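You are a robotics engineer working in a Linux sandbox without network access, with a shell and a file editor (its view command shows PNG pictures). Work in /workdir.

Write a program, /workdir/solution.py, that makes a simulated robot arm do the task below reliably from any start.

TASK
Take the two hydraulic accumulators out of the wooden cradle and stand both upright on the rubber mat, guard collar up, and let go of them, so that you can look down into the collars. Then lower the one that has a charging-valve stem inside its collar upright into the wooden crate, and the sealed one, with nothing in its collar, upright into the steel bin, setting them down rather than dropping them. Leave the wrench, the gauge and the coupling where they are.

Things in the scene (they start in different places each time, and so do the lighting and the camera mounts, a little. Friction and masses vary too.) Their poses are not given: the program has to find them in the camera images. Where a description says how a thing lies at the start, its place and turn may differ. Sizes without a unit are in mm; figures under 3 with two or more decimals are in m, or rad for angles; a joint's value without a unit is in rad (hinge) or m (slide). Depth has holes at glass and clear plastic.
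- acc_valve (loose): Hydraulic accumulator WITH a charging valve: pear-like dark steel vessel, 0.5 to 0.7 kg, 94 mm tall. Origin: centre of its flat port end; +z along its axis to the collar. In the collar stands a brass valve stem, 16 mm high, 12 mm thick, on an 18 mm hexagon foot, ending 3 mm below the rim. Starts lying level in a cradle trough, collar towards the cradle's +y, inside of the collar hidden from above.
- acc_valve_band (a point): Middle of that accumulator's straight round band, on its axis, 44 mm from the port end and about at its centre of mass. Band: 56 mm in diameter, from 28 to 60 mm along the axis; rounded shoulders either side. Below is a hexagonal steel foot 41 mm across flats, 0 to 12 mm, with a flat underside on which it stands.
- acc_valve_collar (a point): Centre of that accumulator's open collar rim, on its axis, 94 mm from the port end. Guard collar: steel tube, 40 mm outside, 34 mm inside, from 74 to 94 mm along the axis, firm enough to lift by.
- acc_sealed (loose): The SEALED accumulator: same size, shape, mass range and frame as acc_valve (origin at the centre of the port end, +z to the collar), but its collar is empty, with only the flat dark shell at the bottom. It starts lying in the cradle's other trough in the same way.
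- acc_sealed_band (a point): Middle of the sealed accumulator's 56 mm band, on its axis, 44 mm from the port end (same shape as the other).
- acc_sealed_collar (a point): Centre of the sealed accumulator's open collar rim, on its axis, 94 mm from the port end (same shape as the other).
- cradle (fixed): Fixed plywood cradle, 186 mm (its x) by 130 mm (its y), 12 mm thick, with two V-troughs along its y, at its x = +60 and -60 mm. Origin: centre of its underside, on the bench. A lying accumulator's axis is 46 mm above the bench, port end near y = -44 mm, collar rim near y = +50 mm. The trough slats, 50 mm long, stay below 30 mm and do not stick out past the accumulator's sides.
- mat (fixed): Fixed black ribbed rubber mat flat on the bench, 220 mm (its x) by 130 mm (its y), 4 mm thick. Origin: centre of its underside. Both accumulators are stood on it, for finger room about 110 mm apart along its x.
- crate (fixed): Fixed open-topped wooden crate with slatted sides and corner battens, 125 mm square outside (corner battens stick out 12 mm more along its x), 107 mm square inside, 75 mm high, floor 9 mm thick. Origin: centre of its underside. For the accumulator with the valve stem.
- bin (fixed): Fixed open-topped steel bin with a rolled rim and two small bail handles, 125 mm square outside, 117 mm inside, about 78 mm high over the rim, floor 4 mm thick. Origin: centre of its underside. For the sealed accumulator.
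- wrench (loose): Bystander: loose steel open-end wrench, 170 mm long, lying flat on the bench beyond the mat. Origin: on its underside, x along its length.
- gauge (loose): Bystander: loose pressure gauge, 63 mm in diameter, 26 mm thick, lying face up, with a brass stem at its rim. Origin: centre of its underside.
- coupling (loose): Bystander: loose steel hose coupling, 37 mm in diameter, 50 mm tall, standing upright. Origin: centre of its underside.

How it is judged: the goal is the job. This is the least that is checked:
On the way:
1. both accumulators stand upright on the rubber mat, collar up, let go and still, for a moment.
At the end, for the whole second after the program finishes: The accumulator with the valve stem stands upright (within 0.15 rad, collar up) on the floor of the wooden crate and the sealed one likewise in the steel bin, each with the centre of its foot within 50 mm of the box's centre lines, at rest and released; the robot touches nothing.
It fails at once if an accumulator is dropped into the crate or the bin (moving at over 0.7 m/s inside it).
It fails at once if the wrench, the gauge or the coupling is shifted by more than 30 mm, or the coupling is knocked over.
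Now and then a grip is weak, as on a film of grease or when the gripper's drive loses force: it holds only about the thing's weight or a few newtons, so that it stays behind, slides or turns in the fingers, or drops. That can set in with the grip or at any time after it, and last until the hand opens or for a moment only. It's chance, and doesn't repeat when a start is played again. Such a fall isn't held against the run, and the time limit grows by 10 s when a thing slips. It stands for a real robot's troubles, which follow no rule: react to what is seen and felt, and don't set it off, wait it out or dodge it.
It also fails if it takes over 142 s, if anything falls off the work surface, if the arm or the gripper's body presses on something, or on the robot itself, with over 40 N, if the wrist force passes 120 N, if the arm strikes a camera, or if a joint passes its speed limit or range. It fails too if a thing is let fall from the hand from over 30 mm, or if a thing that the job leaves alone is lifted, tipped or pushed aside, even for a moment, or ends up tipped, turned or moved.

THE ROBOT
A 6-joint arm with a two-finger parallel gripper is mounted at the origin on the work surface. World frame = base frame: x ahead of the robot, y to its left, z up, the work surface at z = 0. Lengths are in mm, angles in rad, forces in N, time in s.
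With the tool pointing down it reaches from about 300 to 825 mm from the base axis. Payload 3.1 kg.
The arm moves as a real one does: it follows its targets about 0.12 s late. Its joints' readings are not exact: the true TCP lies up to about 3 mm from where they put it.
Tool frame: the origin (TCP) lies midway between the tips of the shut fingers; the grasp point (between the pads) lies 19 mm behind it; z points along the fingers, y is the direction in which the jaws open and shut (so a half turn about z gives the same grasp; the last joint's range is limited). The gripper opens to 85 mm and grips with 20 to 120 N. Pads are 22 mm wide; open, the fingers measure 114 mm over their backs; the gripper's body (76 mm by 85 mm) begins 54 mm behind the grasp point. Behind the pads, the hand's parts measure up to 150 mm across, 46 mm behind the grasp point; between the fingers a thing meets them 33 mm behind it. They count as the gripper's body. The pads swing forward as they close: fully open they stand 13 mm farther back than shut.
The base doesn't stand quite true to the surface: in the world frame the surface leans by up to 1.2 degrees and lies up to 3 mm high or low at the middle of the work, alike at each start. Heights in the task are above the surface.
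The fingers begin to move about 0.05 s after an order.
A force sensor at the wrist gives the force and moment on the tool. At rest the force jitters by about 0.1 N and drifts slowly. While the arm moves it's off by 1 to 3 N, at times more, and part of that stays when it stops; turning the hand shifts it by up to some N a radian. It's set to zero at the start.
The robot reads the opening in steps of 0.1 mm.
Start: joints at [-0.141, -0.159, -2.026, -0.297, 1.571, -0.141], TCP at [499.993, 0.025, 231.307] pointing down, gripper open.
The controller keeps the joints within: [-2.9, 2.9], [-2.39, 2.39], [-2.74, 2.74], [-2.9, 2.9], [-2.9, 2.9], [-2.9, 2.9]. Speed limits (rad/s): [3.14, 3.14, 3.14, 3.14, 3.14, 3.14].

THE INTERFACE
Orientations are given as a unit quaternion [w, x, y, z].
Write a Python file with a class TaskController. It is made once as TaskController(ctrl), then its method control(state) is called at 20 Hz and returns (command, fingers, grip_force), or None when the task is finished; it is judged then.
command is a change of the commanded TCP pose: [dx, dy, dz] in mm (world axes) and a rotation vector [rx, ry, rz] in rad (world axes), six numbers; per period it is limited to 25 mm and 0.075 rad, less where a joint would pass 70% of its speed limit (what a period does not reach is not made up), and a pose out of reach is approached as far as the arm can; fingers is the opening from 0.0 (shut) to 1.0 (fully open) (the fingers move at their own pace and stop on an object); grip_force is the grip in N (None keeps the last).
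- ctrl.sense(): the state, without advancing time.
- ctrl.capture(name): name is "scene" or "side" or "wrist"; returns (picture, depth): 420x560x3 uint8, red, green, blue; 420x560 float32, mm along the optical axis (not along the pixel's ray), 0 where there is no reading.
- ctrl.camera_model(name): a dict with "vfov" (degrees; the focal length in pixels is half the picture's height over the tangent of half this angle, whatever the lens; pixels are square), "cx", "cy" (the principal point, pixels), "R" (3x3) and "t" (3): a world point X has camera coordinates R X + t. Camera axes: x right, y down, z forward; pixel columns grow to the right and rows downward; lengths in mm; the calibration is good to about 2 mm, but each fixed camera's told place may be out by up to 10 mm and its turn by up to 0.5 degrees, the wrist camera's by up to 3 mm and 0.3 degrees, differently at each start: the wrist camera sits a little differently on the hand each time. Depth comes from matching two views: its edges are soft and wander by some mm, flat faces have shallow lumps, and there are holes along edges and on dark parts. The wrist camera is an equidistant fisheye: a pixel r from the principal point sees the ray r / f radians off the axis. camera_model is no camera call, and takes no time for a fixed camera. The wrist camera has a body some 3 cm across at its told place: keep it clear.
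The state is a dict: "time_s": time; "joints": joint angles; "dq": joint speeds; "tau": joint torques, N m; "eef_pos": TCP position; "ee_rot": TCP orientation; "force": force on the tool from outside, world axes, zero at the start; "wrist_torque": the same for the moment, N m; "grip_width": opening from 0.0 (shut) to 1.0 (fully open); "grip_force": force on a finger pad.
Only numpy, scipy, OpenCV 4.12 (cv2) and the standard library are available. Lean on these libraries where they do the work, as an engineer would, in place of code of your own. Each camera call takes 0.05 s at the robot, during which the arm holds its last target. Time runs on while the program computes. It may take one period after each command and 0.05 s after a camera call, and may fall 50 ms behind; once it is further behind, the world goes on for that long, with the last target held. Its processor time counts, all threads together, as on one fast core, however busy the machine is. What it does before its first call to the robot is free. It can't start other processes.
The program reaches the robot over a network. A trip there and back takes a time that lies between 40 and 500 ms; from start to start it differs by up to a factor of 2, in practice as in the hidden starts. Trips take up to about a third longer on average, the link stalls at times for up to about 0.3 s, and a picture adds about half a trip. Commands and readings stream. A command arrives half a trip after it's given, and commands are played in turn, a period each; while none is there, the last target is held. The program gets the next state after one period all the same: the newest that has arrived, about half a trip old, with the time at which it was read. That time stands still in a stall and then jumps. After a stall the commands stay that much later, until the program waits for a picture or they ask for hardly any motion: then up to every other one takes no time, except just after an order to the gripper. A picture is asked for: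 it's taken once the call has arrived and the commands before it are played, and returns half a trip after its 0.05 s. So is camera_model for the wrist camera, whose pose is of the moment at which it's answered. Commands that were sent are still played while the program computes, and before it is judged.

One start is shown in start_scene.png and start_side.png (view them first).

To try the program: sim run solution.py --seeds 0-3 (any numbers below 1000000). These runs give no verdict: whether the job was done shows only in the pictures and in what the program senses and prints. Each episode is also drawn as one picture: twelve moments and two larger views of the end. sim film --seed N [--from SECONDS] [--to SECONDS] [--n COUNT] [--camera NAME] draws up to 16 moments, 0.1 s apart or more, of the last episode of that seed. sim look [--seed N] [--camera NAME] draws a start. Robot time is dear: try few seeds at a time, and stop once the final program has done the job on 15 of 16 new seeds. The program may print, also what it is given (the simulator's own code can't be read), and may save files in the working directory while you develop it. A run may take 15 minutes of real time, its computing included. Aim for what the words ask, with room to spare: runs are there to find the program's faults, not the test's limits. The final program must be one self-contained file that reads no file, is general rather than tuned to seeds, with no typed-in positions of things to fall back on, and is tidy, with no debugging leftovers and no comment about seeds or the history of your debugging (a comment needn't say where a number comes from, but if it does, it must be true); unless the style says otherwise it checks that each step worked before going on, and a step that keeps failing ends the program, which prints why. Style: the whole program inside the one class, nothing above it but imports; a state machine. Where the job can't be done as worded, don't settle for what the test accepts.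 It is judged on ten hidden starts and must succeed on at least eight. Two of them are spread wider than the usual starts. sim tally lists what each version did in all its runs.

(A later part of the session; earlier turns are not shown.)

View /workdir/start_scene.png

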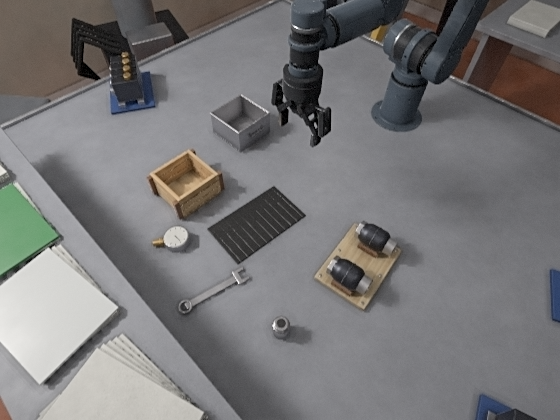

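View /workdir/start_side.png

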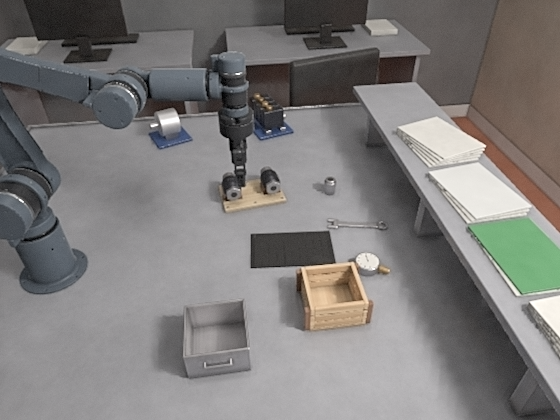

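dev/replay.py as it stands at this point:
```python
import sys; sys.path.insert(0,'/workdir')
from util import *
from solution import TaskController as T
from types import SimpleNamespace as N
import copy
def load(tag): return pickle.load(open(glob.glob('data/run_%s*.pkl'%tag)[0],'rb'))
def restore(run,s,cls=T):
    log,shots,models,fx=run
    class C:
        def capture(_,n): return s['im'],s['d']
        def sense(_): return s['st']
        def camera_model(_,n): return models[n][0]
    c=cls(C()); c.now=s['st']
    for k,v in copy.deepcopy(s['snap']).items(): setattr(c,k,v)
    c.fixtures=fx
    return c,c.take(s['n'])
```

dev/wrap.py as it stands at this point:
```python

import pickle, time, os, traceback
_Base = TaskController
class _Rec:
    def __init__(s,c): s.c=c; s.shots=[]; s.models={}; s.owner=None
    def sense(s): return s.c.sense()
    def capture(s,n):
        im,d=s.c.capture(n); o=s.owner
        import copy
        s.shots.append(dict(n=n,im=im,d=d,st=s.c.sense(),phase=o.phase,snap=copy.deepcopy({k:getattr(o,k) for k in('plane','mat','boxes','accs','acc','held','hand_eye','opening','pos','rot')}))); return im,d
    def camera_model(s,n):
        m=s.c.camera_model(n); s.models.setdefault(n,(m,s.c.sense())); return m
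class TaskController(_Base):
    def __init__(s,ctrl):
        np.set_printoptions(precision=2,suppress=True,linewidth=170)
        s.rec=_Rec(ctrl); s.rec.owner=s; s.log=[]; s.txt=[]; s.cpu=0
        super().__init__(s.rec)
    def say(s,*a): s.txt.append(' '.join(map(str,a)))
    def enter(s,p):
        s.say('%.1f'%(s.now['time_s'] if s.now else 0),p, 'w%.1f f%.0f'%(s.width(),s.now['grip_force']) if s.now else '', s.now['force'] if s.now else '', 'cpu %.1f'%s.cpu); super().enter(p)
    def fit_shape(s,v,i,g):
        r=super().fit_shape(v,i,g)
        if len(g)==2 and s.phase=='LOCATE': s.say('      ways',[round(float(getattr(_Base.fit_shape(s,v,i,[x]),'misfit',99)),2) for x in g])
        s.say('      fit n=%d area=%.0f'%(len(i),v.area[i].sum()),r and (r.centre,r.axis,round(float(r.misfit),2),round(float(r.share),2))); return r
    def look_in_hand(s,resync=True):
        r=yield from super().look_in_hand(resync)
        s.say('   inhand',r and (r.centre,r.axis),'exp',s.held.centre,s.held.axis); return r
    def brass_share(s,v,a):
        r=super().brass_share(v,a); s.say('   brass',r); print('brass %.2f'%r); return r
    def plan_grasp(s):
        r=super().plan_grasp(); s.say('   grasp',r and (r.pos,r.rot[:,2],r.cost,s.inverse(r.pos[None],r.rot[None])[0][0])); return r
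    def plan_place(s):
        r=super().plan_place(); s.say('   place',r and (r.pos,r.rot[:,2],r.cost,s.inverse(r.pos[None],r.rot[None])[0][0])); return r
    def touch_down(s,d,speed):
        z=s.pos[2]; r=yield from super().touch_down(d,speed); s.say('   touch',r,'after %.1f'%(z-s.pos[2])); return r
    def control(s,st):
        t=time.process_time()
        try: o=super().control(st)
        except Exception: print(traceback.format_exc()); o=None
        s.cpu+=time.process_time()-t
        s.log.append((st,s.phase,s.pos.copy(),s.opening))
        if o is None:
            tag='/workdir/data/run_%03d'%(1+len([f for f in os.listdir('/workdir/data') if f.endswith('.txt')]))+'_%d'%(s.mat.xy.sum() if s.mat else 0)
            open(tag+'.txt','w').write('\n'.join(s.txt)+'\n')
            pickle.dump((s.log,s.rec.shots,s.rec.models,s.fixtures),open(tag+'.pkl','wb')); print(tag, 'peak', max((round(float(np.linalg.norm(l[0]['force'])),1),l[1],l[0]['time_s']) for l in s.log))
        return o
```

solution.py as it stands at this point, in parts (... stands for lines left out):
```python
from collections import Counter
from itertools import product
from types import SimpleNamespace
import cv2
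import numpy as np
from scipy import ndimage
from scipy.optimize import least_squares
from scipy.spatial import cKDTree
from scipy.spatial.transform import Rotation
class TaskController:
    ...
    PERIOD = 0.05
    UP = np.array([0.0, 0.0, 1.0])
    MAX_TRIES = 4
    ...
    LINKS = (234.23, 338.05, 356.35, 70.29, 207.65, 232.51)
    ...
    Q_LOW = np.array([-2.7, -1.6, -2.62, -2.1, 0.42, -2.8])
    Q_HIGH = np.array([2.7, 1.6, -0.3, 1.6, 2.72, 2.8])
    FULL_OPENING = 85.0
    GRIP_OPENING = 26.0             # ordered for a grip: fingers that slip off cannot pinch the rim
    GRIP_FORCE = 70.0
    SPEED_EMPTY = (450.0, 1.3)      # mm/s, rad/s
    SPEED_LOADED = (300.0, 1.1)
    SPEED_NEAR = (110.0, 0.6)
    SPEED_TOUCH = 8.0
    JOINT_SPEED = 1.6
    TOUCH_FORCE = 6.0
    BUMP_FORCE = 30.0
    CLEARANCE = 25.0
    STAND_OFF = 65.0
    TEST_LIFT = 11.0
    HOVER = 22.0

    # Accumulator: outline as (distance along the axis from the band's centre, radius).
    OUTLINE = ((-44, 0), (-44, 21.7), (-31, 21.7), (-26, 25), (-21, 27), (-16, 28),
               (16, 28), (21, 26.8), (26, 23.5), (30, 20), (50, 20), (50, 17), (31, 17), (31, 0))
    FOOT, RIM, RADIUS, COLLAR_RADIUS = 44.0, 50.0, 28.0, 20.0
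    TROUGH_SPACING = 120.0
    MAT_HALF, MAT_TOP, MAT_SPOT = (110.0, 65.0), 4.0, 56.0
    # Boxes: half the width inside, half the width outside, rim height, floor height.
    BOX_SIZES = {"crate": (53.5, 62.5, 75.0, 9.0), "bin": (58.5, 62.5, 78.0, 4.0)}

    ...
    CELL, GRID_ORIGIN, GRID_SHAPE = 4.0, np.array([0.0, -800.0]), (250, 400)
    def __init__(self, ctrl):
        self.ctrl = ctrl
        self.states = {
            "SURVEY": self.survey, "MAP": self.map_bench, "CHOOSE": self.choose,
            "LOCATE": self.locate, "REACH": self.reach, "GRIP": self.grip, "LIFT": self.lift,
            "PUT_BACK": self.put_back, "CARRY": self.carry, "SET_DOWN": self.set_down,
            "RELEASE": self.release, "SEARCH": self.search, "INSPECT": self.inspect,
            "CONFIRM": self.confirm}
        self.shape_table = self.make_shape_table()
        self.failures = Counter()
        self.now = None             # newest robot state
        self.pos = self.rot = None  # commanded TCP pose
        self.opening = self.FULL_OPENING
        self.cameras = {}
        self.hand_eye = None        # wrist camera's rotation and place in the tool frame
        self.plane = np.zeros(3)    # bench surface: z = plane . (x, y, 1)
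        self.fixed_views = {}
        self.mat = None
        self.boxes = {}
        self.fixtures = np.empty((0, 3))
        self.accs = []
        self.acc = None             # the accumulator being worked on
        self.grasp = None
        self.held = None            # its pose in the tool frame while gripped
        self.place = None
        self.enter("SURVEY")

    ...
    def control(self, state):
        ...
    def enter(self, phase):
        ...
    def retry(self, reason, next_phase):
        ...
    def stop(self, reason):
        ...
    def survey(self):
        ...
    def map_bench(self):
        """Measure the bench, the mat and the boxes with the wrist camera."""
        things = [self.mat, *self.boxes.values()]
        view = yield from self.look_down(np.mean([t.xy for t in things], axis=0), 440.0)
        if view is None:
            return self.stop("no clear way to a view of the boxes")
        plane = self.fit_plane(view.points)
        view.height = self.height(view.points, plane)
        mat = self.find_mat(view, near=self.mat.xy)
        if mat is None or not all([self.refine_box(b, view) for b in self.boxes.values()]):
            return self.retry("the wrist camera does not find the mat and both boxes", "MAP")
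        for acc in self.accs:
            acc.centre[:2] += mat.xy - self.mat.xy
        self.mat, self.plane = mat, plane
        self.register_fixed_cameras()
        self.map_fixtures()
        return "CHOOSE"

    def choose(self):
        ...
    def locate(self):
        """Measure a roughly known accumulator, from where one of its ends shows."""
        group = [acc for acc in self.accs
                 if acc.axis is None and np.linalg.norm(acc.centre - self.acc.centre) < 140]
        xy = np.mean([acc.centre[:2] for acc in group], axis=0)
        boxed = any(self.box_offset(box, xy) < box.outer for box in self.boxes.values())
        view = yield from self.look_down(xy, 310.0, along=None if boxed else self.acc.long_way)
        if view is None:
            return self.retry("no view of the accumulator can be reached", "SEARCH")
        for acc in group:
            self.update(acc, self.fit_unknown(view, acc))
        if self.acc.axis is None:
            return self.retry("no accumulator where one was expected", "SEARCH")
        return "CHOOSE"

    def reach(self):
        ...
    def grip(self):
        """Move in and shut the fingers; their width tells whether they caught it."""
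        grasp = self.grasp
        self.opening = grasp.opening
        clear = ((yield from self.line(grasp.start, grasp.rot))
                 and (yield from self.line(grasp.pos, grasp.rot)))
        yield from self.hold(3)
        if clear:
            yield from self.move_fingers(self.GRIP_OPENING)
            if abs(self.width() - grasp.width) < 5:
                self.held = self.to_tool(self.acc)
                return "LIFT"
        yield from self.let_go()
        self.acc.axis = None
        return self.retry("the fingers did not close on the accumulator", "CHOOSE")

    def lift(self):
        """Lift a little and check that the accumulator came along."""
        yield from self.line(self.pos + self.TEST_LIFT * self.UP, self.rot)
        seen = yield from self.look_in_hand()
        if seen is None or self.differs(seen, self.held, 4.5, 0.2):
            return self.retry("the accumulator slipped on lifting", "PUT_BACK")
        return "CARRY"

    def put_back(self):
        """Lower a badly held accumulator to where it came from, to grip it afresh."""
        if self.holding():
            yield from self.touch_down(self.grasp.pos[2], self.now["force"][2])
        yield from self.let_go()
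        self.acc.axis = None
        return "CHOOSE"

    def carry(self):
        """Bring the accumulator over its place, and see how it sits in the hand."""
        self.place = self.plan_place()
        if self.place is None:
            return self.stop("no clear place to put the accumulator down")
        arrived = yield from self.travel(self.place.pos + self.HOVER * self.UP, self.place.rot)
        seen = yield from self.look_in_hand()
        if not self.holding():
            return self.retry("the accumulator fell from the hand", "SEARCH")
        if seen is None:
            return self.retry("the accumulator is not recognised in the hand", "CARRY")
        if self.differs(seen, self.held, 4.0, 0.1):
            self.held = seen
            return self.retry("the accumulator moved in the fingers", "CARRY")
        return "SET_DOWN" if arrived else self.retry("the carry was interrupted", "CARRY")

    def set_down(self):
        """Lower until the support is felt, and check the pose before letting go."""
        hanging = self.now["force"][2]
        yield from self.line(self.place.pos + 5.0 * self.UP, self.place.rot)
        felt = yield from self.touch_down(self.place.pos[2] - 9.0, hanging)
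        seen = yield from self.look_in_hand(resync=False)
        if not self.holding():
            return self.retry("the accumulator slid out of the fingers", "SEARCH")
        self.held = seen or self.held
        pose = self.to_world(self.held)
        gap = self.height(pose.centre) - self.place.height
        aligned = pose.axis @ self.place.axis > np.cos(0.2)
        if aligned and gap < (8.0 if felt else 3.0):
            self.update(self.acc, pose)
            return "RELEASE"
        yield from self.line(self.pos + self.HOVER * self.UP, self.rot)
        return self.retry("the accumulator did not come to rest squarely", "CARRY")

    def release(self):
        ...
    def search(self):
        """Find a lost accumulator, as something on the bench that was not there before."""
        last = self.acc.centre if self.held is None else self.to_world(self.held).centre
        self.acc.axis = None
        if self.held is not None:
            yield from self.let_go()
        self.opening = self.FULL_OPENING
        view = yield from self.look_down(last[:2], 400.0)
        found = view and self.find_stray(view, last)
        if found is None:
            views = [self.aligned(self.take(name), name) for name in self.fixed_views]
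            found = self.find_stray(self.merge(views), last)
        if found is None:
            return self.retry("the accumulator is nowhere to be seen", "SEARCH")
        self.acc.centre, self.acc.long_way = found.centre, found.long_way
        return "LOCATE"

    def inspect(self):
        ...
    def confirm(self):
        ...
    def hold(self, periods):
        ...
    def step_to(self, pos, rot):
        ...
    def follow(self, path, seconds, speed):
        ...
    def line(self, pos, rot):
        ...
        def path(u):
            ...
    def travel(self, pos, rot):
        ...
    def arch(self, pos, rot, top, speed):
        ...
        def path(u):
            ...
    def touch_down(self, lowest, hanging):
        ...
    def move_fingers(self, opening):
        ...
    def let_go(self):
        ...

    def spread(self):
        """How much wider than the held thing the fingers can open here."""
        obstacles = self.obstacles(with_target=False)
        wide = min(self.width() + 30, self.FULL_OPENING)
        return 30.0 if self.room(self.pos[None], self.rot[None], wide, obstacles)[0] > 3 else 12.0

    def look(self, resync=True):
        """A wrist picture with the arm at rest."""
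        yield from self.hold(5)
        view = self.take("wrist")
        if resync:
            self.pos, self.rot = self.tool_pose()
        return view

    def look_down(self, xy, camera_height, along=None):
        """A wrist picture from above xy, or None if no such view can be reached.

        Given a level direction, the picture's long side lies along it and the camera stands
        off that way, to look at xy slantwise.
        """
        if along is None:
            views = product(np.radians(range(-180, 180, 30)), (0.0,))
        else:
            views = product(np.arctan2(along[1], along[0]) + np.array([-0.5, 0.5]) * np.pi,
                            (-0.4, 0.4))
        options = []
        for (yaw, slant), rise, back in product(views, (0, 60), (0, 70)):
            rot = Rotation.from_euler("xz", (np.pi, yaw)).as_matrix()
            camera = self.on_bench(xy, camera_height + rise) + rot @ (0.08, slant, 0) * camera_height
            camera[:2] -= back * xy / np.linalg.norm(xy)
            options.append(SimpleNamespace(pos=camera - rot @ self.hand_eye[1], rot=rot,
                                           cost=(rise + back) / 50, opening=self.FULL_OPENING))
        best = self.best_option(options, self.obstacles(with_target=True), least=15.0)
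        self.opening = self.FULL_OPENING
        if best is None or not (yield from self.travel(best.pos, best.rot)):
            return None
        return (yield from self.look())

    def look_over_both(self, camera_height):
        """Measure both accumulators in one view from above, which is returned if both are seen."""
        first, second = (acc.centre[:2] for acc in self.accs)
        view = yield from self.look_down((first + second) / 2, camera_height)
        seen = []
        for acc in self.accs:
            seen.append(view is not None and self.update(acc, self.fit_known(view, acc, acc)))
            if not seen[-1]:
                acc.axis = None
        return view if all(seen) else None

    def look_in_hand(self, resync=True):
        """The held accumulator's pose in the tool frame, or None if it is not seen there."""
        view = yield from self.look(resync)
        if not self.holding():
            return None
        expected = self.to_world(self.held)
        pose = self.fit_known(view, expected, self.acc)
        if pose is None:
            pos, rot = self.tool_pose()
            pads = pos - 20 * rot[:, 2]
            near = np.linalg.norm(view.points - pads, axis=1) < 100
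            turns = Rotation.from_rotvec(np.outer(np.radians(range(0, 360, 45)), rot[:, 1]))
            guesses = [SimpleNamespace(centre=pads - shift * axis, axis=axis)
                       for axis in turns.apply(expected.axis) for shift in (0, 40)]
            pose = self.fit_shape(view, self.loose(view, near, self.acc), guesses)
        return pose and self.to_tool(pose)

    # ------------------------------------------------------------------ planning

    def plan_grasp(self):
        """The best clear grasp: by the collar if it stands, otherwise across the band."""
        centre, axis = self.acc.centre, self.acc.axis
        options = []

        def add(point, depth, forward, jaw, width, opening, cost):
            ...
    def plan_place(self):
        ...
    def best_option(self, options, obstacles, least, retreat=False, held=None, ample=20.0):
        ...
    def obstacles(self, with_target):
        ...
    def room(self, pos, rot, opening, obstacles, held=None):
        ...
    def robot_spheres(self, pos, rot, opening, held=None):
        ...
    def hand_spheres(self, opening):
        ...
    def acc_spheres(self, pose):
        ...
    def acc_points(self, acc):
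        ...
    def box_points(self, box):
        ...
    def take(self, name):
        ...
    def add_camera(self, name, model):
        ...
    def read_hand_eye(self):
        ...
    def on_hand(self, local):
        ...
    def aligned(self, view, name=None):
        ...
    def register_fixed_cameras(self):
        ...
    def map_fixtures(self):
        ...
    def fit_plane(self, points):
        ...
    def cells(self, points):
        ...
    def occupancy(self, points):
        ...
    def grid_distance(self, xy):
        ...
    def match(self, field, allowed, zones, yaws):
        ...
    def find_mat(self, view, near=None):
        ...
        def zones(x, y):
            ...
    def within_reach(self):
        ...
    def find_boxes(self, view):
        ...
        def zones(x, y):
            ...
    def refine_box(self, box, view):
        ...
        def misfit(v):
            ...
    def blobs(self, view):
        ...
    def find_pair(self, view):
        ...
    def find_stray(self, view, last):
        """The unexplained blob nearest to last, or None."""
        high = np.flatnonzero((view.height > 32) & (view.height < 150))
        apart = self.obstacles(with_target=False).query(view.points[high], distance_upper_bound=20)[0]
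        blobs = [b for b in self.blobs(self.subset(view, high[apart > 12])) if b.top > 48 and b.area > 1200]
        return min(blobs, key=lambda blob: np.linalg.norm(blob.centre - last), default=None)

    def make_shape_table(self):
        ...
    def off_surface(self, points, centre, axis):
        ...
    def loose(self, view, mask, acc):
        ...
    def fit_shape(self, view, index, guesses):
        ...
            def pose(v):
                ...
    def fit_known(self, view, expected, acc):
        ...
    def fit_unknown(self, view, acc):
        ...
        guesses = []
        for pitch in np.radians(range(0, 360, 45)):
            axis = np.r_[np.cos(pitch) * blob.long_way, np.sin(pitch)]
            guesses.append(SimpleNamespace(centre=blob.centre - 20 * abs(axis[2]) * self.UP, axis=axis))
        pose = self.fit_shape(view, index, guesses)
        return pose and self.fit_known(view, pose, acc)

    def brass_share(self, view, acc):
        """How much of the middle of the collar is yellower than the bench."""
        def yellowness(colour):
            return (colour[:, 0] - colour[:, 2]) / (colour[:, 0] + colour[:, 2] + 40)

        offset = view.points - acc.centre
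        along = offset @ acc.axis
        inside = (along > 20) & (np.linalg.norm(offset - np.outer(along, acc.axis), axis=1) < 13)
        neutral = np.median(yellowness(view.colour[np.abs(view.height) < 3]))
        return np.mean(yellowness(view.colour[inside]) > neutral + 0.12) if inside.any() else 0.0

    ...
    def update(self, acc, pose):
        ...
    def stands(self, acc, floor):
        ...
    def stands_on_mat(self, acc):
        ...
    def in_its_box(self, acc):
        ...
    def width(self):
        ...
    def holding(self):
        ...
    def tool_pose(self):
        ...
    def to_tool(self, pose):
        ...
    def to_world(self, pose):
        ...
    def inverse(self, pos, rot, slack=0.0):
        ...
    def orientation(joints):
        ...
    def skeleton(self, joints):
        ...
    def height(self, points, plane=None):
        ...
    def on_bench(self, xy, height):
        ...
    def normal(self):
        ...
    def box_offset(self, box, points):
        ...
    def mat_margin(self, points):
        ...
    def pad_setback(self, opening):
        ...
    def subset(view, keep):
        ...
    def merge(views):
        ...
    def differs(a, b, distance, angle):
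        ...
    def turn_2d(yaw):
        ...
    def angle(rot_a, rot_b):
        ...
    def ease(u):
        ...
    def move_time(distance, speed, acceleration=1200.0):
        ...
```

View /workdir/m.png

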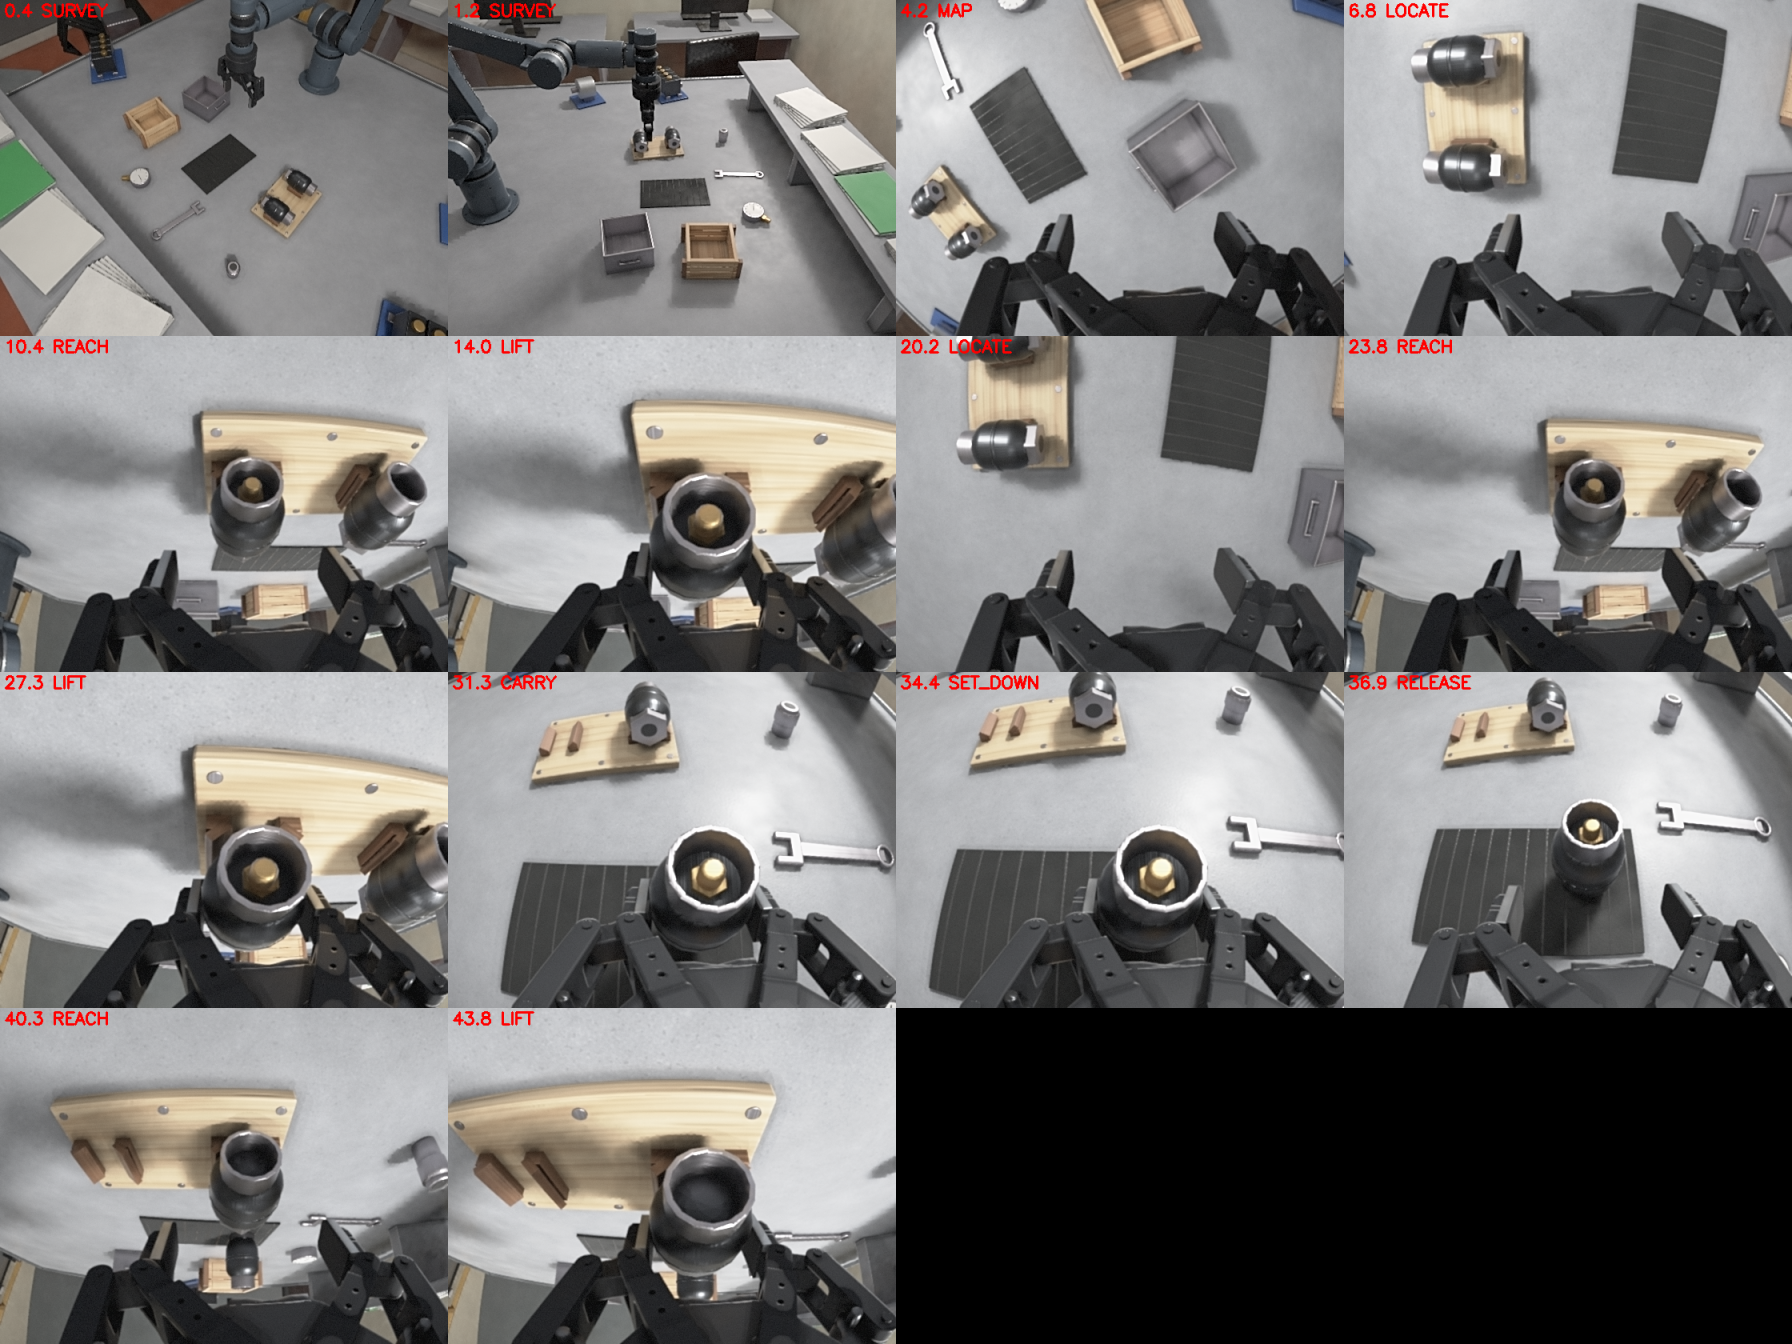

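```bash
cd /workdir; cat > dev/ed.py <<'E'
s=open('/workdir/solution.py').read()
def rep(a,b,n=1):
    global s
    assert s.count(a)==n,(a,s.count(a)); s=s.replace(a,b)
def between(a,b,new):
    global s
    i=s.index(a);j=s.index(b,i); s=s[:i]+new+s[j:]
def save(): open('/workdir/solution.py','w').write(s)
E
cd dev; python3 - <<'E'
from ed import *
between("    def look(self","    def look_down(",'''    def look(self):
        """A wrist picture with the arm at rest."""
        yield from self.hold(6)
        view = self.take("wrist")
        if self.held is None:
            self.correct_target()
        return view

    def correct_target(self):
        """Average readings at rest into the commanded pose, which the robot does not tell."""
        pos, rot = self.tool_pose()
        if np.linalg.norm(pos - self.pos) > 10:
            self.rest_readings = 0
        self.rest_readings += 1
        turn = Rotation.from_matrix(rot @ self.rot.T) ** (1 / self.rest_readings)
        self.pos = self.pos + (pos - self.pos) / self.rest_readings
        self.rot = turn.as_matrix() @ self.rot

''')
rep('''        self.opening = self.FULL_OPENING
        self.cameras''','''        self.rest_readings = 0
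        self.opening = self.FULL_OPENING
        self.cameras''')
between("    def look_down(","    def look_over_both",'''    def look_down(self, targets, camera_height, along=None):
        """A wrist picture of the target points from above, or None if none can be reached.

        Given a level direction, the picture's long side lies along it and the camera stands
        off that way, to see the targets slantwise.
        """
        targets = np.array(targets)
        xy = (targets.min(axis=0) + targets.max(axis=0))[:2] / 2
        if along is None:
            views = product(np.radians(range(-180, 180, 30)), (0.0,))
        else:
            views = product(np.arctan2(along[1], along[0]) + np.array([-0.5, 0.5]) * np.pi,
                            (-0.4, 0.4))
        options = []
        for (yaw, slant), rise, back in product(views, (0, 60), (0, 70)):
            rot = Rotation.from_euler("xz", (np.pi, yaw)).as_matrix()
            camera = self.on_bench(xy, camera_height + rise) + rot @ (0.08, slant, 0) * camera_height
            camera[:2] -= back * xy / np.linalg.norm(xy)
            local = (targets - camera) @ rot
            bearings = np.arctan2(local[:, :2], local[:, 2:])
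            cut_off = np.abs(bearings - np.clip(bearings, *self.WRIST_WINDOW)).max()
            options.append(SimpleNamespace(pos=camera - rot @ self.hand_eye[1], rot=rot,
                                           cost=(rise + back) / 100 + 10 * cut_off,
                                           opening=self.FULL_OPENING))
        best = self.best_option(options, self.obstacles(with_target=True), least=15.0)
        self.opening = self.FULL_OPENING
        if best is None or not (yield from self.travel(best.pos, best.rot)):
            return None
        return (yield from self.look())

''')
rep('''    HOVER = 22.0
''','''    HOVER = 22.0
    # Lowest and highest angles off the tool's axis, along its x and y, that the wrist camera
    # sees past the fingers.
    WRIST_WINDOW = ((-0.5, -0.75), (0.3, 0.75))
''')
rep('''        things = [self.mat, *self.boxes.values()]
        view = yield from self.look_down(np.mean([t.xy for t in things], axis=0), 440.0)
''','''        corners = np.array(list(product((-1, 1), (-1, 1))))
        targets = [self.on_bench(self.mat.xy + (corners * self.MAT_HALF) @ self.turn_2d(-self.mat.yaw), 0)]
        targets += [self.box_points(box) for box in self.boxes.values()]
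        view = yield from self.look_down(np.vstack(targets), 440.0)
''')
rep('''        xy = np.mean([acc.centre[:2] for acc in group], axis=0)
        boxed = any(self.box_offset(box, xy) < box.outer for box in self.boxes.values())
        view = yield from self.look_down(xy, 310.0, along=None if boxed else self.acc.long_way)
''','''        boxed = any(self.box_offset(box, self.acc.centre) < box.outer for box in self.boxes.values())
        view = yield from self.look_down([acc.centre for acc in group], 310.0,
                                         along=None if boxed else self.acc.long_way)
''')
rep("self.look_down(last[:2], 400.0)","self.look_down([last], 400.0)")
rep('''        first, second = (acc.centre[:2] for acc in self.accs)
        view = yield from self.look_down((first + second) / 2, camera_height)
''','''        outlines = np.vstack([self.acc_points(acc) for acc in self.accs])
        view = yield from self.look_down(outlines, camera_height)
''')
between("    def look_in_hand(","    # ------------------------------------------------------------------ planning",'''    def look_in_hand(self):
        """The held accumulator's pose in the tool frame, or None if it is not seen there."""
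        view = yield from self.look()
        if not self.holding():
            return None
        expected = self.to_world(self.held)
        pose = self.fit_known(view, expected, self.acc)
        if pose is None or self.differs(pose, expected, 8.0, 0.25):
            pos, rot = self.tool_pose()
            pads = pos - 20 * rot[:, 2]
            near = np.linalg.norm(view.points - pads, axis=1) < 90
            turns = Rotation.from_rotvec(np.outer(np.radians(range(0, 360, 45)), rot[:, 1]))
            guesses = [SimpleNamespace(centre=pads - shift * axis, axis=axis)
                       for axis in turns.apply(expected.axis) for shift in (0, 40)]
            guesses.append(pose or expected)
            pose = self.fit_shape(view, self.loose(view, near, self.acc), guesses) or pose
        return pose and self.to_tool(pose)

''')
rep("self.look_in_hand(resync=False)","self.look_in_hand()")
rep("self.place.pos + 5.0 * self.UP","self.place.pos + 6.0 * self.UP")
rep('''        yield from self.let_go()
        self.acc.axis = None
        return self.retry("the fingers did not close on the accumulator", "CHOOSE")''','''        yield from self.let_go()
        return self.retry("the fingers did not close on the accumulator", "REACH")''')
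rep('''        yield from self.let_go()
        self.acc.axis = None
        return "CHOOSE"''','''        yield from self.let_go()
        return "REACH"''')
rep("b.top > 48 and b.area > 1200]","b.top > 48 and b.area > 1200 and np.hypot(*b.centre[:2]) < 900]")
save()
w=open('wrap.py').read()
w=w.replace("def look_in_hand(s,resync=True)","def look_in_hand(s)").replace("look_in_hand(resync)","look_in_hand()")
w=w.replace("""        if len(g)==2 and s.phase=='LOCATE': s.say('      ways',[round(float(getattr(_Base.fit_shape(s,v,i,[x]),'misfit',99)),2) for x in g])
""","")
w=w.replace("    def brass_share","    def correct_target(s):\n        s.say('   sync',s.now['eef_pos']-s.pos,'%.3f'%abs(s.now['dq']).max()); super().correct_target()\n    def brass_share")
open('wrap.py','w').write(w)
E
cd ..; cat > dev/mc.py <<'E'
from replay import *
from scipy.spatial.transform import Rotation as Ro
rng=np.random.default_rng(0)
run=load('004')
s=[s for s in run[1] if s['phase']=='REACH'][0]
def go(c,g):
    try:
        n=0
        while True: next(g);n+=1
    except StopIteration as e: return e.value,n
def trial(c):
    g=c.plan_grasp()
    if g is None: return 'nograsp'
    c.opening=g.opening
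    ok,n=go(c,c.travel(g.start,g.rot))
    if not ok: return 'noway'
    c.pos,c.rot=g.pos+[0,0,11],g.rot; c.held=N(centre=(c.acc.centre-g.pos)@g.rot,axis=c.acc.axis@g.rot); c.now=dict(c.now,grip_width=(g.width-2.4)/85)
    p=c.plan_place()
    if p is None: return 'noplace'
    ok,n=go(c,c.travel(p.pos+[0,0,22],p.rot))
    if not ok: return 'nocarry'
    return 'stand' if p.axis[2]>.9 else 'lay'
c,v=restore(run,s); base=copy.deepcopy({k:getattr(c,k) for k in('accs','now','fixtures')})
def reset():
    c.accs=copy.deepcopy(base['accs']);c.acc=c.accs[0];c.now=dict(base['now'],grip_width=1);c.held=None;c.pos=np.array([520,80,200.]);c.rot=np.diag([1,-1,-1.]);c.fixtures=base['fixtures']
from collections import Counter
for kind in('cradle','bench','crate','bin'):
    R=Counter()
    for i in range(80):
        reset()
        if kind=='cradle':
            xy=rng.uniform((400,200),(680,420));a=rng.uniform(-1.1,1.1);ax=np.array([-np.sin(a),np.cos(a),0]);c.fixtures=c.fixtures[np.linalg.norm(c.fixtures[:,:2]-xy,axis=1)>130]
            k=rng.choice([-1,1])
            for j,acc in enumerate(c.accs): acc.centre=c.on_bench(xy+k*(j*2-1)*60*np.array([np.cos(a),np.sin(a)]),46);acc.axis=ax
        else:
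            a=rng.uniform(-np.pi,np.pi);ax=np.array([-np.sin(a),np.cos(a),0]);c.acc.axis=ax
            c.accs[1].centre=c.on_bench(c.mat.xy+[56,0],48);c.accs[1].axis=c.UP
            for _ in range(1000):
                if kind=='bench':
                    xy=rng.uniform((380,-350),(720,300));c.acc.centre=c.on_bench(xy,29)
                    if c.obstacles(False).query(c.acc_points(c.acc))[0].min()>4 and all(c.box_offset(b,xy)>70 for b in c.boxes.values()):break
                else:
                    b=c.boxes[kind];xy=b.xy+rng.uniform(-30,30,2);c.acc.centre=c.on_bench(xy,28+b.floor)
                    if c.box_offset(b,c.acc_points(c.acc)).max()<b.inner+1:break
        r=trial(c);R[r]+=1
        if r not in('stand','lay') and kind in('cradle','bench'):print(kind,r,xy,a)
    print(kind,R)
for tag in('002','003','004','005'):
  run=load(tag);o=[]
  for s in run[1]:
    if s['phase']=='REACH' and s['snap']['acc'].axis[2]>.9:
        c,v=restore(run,s);o.append(c.brass_share(v,c.fit_known(v,c.acc,c.acc)))
  print(o)
E
OMP_NUM_THREADS=1 python3 dev/mc.py
```

```text
cradle noway [578.349 259.353] -1.0098582473403717
cradle noway [627.716 400.806] 0.2345987066877957
cradle noway [633.14  373.162] -0.5733872254155054
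cradle noway [663.792 280.324] -0.8679103849454951
cradle noway [649.182 380.922] -0.04402656762276913
cradle noway [624.527 403.177] -0.5145134009569564
cradle noway [604.962 335.162] -1.0375961967502538
cradle noway [575.422 410.997] -0.2873102955983021
cradle noway [678.327 371.862] -0.03182269468490695
cradle noway [608.427 387.413] -0.7943503059355654
cradle Counter({'stand': 70, 'noway': 10})
bench nograsp [571.9   -35.076] -2.3413757740667056
bench nograsp [ 525.085 -323.599] 0.12461488125304543
bench noway [710.425  86.248] -1.9133398002447002
bench noway [710.355 233.504] -1.9935776808045576
bench nograsp [585.316 -15.146] 2.8944428428106432
bench nograsp [ 654.437 -335.303] -1.4785214559213233
bench Counter({'stand': 67, 'lay': 7, 'nograsp': 4, 'noway': 2})
crate Counter({'nograsp': 67, 'lay': 11, 'stand': 2})
bin Counter({'nograsp': 78, 'lay': 2})
[np.float64(0.6772673733804476), np.float64(0.0)]
[np.float64(0.0), np.float64(0.5474537037037037)]
[np.float64(0.0), np.float64(0.7439678284182306)]
[np.float64(0.0), np.float64(0.6334134615384616)]
```

```bash
cd /workdir; python3 - <<'E'
t=open('dev/mc.py').read()
t=t.replace("    if not ok: return 'noway'","""    if not ok:
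        ob=c.obstacles(True);print(g.start,g.cost,c.inverse(g.start[None],g.rot[None])[0])
        for rise in (0,40,130):
            path,sec=c.arch(g.start,g.rot,max(c.pos[2],g.start[2])+rise,c.SPEED_EMPTY);w,r=path(np.linspace(0,1,40));q,k=c.inverse(w,r,.08);print('  ',rise,k.mean(),q[~k][:1],c.room(w,r,85,ob).min())
        return 'noway'""").replace("('cradle','bench','crate','bin')","('cradle','bench')")
open('dev/mc2.py','w').write(t[:t.index("for tag in")])
E
OMP_NUM_THREADS=1 python3 dev/mc2.py
```

```text
[637.378 225.58   86.556] 0.0 [[ 0.294  1.104 -0.441  0.706  1.401 -0.206]]
   0 0.8 [[ 0.279  1.063 -0.213  0.933  1.412 -0.192]] 43.0738532940169
   40 0.775 [[ 0.273  1.119 -0.     1.077  1.415 -0.187]] 43.07385329401691
   130 0.675 [[ 0.234  0.967 -0.     1.129  1.441 -0.152]] 43.07385329401691
cradle noway [578.349 259.353] -1.0098582473403717
[678.63  445.893  87.064] 0.0 [[ 0.662  1.234 -0.371  0.3    0.946 -1.034]]
   0 0.825 [[ 0.629  1.145 -0.214  0.53   0.985 -0.965]] 30.87265169443492
   40 0.775 [[ 0.613  1.194 -0.     0.687  1.003 -0.933]] 30.87265169443492
   130 0.675 [[ 0.529  0.974 -0.132  0.73   1.097 -0.769]] 30.87265169443492
cradle noway [627.716 400.806] 0.2345987066877957
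[596.247 426.632  91.76 ] 1.0 [[ 0.588  1.089 -0.483  0.486  1.371 -0.359]]
   0 0.875 [[ 0.573  1.195 -0.     0.849  1.377 -0.348]] 45.817389219856224
   40 0.8 [[ 0.541  1.082 -0.083  0.852  1.389 -0.325]] 45.817389219856224
   130 0.7 [[ 0.471  0.984 -0.     0.97   1.415 -0.274]] 45.817389219856224
cradle noway [633.14  373.162] -0.5733872254155054
[714.362 259.163  90.347] 2.035276180410083 [[ 0.37   1.152 -0.411  0.453  1.186 -0.174]]
   0 0.825 [[ 0.36   1.222 -0.     0.779  1.2   -0.166]] 41.16210913244955
   40 0.775 [[ 0.346  1.158 -0.     0.824  1.218 -0.155]] 41.16210913244955
   130 0.675 [[ 0.3    1.005 -0.     0.913  1.276 -0.121]] 41.16210913244955
cradle noway [663.792 280.324] -0.8679103849454951
[700.667 410.702  85.77 ] 1.0352761804100827 [[ 0.623  1.186 -0.493  0.208  0.892 -0.695]]
   0 0.95 [[ 0.618  1.191 -0.195  0.499  0.9   -0.686]] 42.2155620560465
   40 0.85 [[ 0.589  1.129 -0.151  0.59   0.94  -0.639]] 42.2155620560465
   130 0.725 [[ 0.514  0.973 -0.155  0.703  1.039 -0.525]] 42.2155620560465
cradle noway [649.182 380.922] -0.04402656762276913
[679.295 400.824  90.488] 2.035276180410083 [[ 0.571  1.225 -0.306  0.423  1.125 -0.327]]
   0 0.75 [[ 0.534  1.113 -0.208  0.607  1.16  -0.296]] 41.212945033993606
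   40 0.725 [[ 0.528  1.166 -0.     0.757  1.166 -0.291]] 41.212945033993606
   130 0.65 [[ 0.463  1.022 -0.     0.854  1.224 -0.241]] 41.212945033993606
cradle noway [624.527 403.177] -0.5145134009569564
[656.907 296.15   91.714] 1.0 [[ 0.355  1.069 -0.505  0.513  1.482 -0.155]]
   0 0.9 [[ 0.349  1.156 -0.089  0.834  1.483 -0.152]] 46.23549735506099
   40 0.825 [[ 0.33   1.052 -0.146  0.849  1.489 -0.141]] 46.23549735506099
   130 0.7 [[ 0.282  0.9   -0.152  0.92   1.503 -0.113]] 46.23549735506099
cradle noway [604.962 335.162] -1.0375961967502538
[526.954 458.704  86.643] 0.0 [[ 0.728  1.093 -0.49   0.607  1.225 -0.443]]
   0 0.85 [[ 0.692  1.075 -0.203  0.88   1.245 -0.417]] 43.048125098622315
   40 0.8 [[ 0.67   1.12  -0.     1.018  1.256 -0.401]] 43.048125098622315
   130 0.675 [[ 0.559  0.883 -0.173  0.981  1.314 -0.322]] 43.048125098622315
cradle noway [575.422 410.997] -0.2873102955983021
[729.445 402.268  85.834] 1.0352761804100827 [[ 0.597  1.289 -0.315  0.254  0.881 -0.742]]
   0 0.775 [[ 0.567  1.163 -0.219  0.461  0.927 -0.685]] 42.232680546817406
   40 0.75 [[ 0.55   1.158 -0.107  0.571  0.951 -0.656]] 42.232680546817406
   130 0.675 [[ 0.494  1.066 -0.     0.742  1.031 -0.561]] 42.232680546817406
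cradle noway [678.327 371.862] -0.03182269468490695
[653.125 377.447  86.066] 2.9999999999999982 [[ 0.591  1.161 -0.435  0.477  1.026  0.1  ]]
   0 0.85 [[ 0.567  1.138 -0.172  0.74   1.053  0.1  ]] 23.13961931391602
   40 0.775 [[ 0.543  1.116 -0.087  0.825  1.08   0.099]] 23.13961931391602
   130 0.675 [[ 0.465  0.981 -0.049  0.926  1.163  0.094]] 23.13961931391602
cradle noway [608.427 387.413] -0.7943503059355654
cradle Counter({'stand': 70, 'noway': 10})
bench nograsp [571.9   -35.076] -2.3413757740667056
bench nograsp [ 525.085 -323.599] 0.12461488125304543
[733.882  77.883  74.614] 1.0 [[-0.037  1.113 -0.48   0.482  1.722  0.266]]
   0 0.85 [[-0.036  1.174 -0.062  0.822  1.717  0.259]] 43.643486182584965
   40 0.8 [[-0.033  1.075 -0.123  0.833  1.709  0.245]] 43.649762781609994
   130 0.7 [[-0.027  1.001 -0.     0.976  1.693  0.219]] 43.668955540734146
bench noway [710.425  86.248] -1.9133398002447002
[733.066 223.286  74.835] 1.0 [[ 0.124  1.174 -0.388  0.467  1.834  0.485]]
   0 0.8 [[ 0.119  1.211 -0.     0.797  1.822  0.464]] 37.86884882670351
   40 0.75 [[ 0.112  1.103 -0.078  0.801  1.806  0.436]] 37.8688488267035
   130 0.675 [[ 0.1    1.005 -0.     0.928  1.778  0.385]] 37.8688488267035
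bench noway [710.355 233.504] -1.9935776808045576
bench nograsp [585.316 -15.146] 2.8944428428106432
bench nograsp [ 654.437 -335.303] -1.4785214559213233
bench Counter({'stand': 67, 'lay': 7, 'nograsp': 4, 'noway': 2})
```

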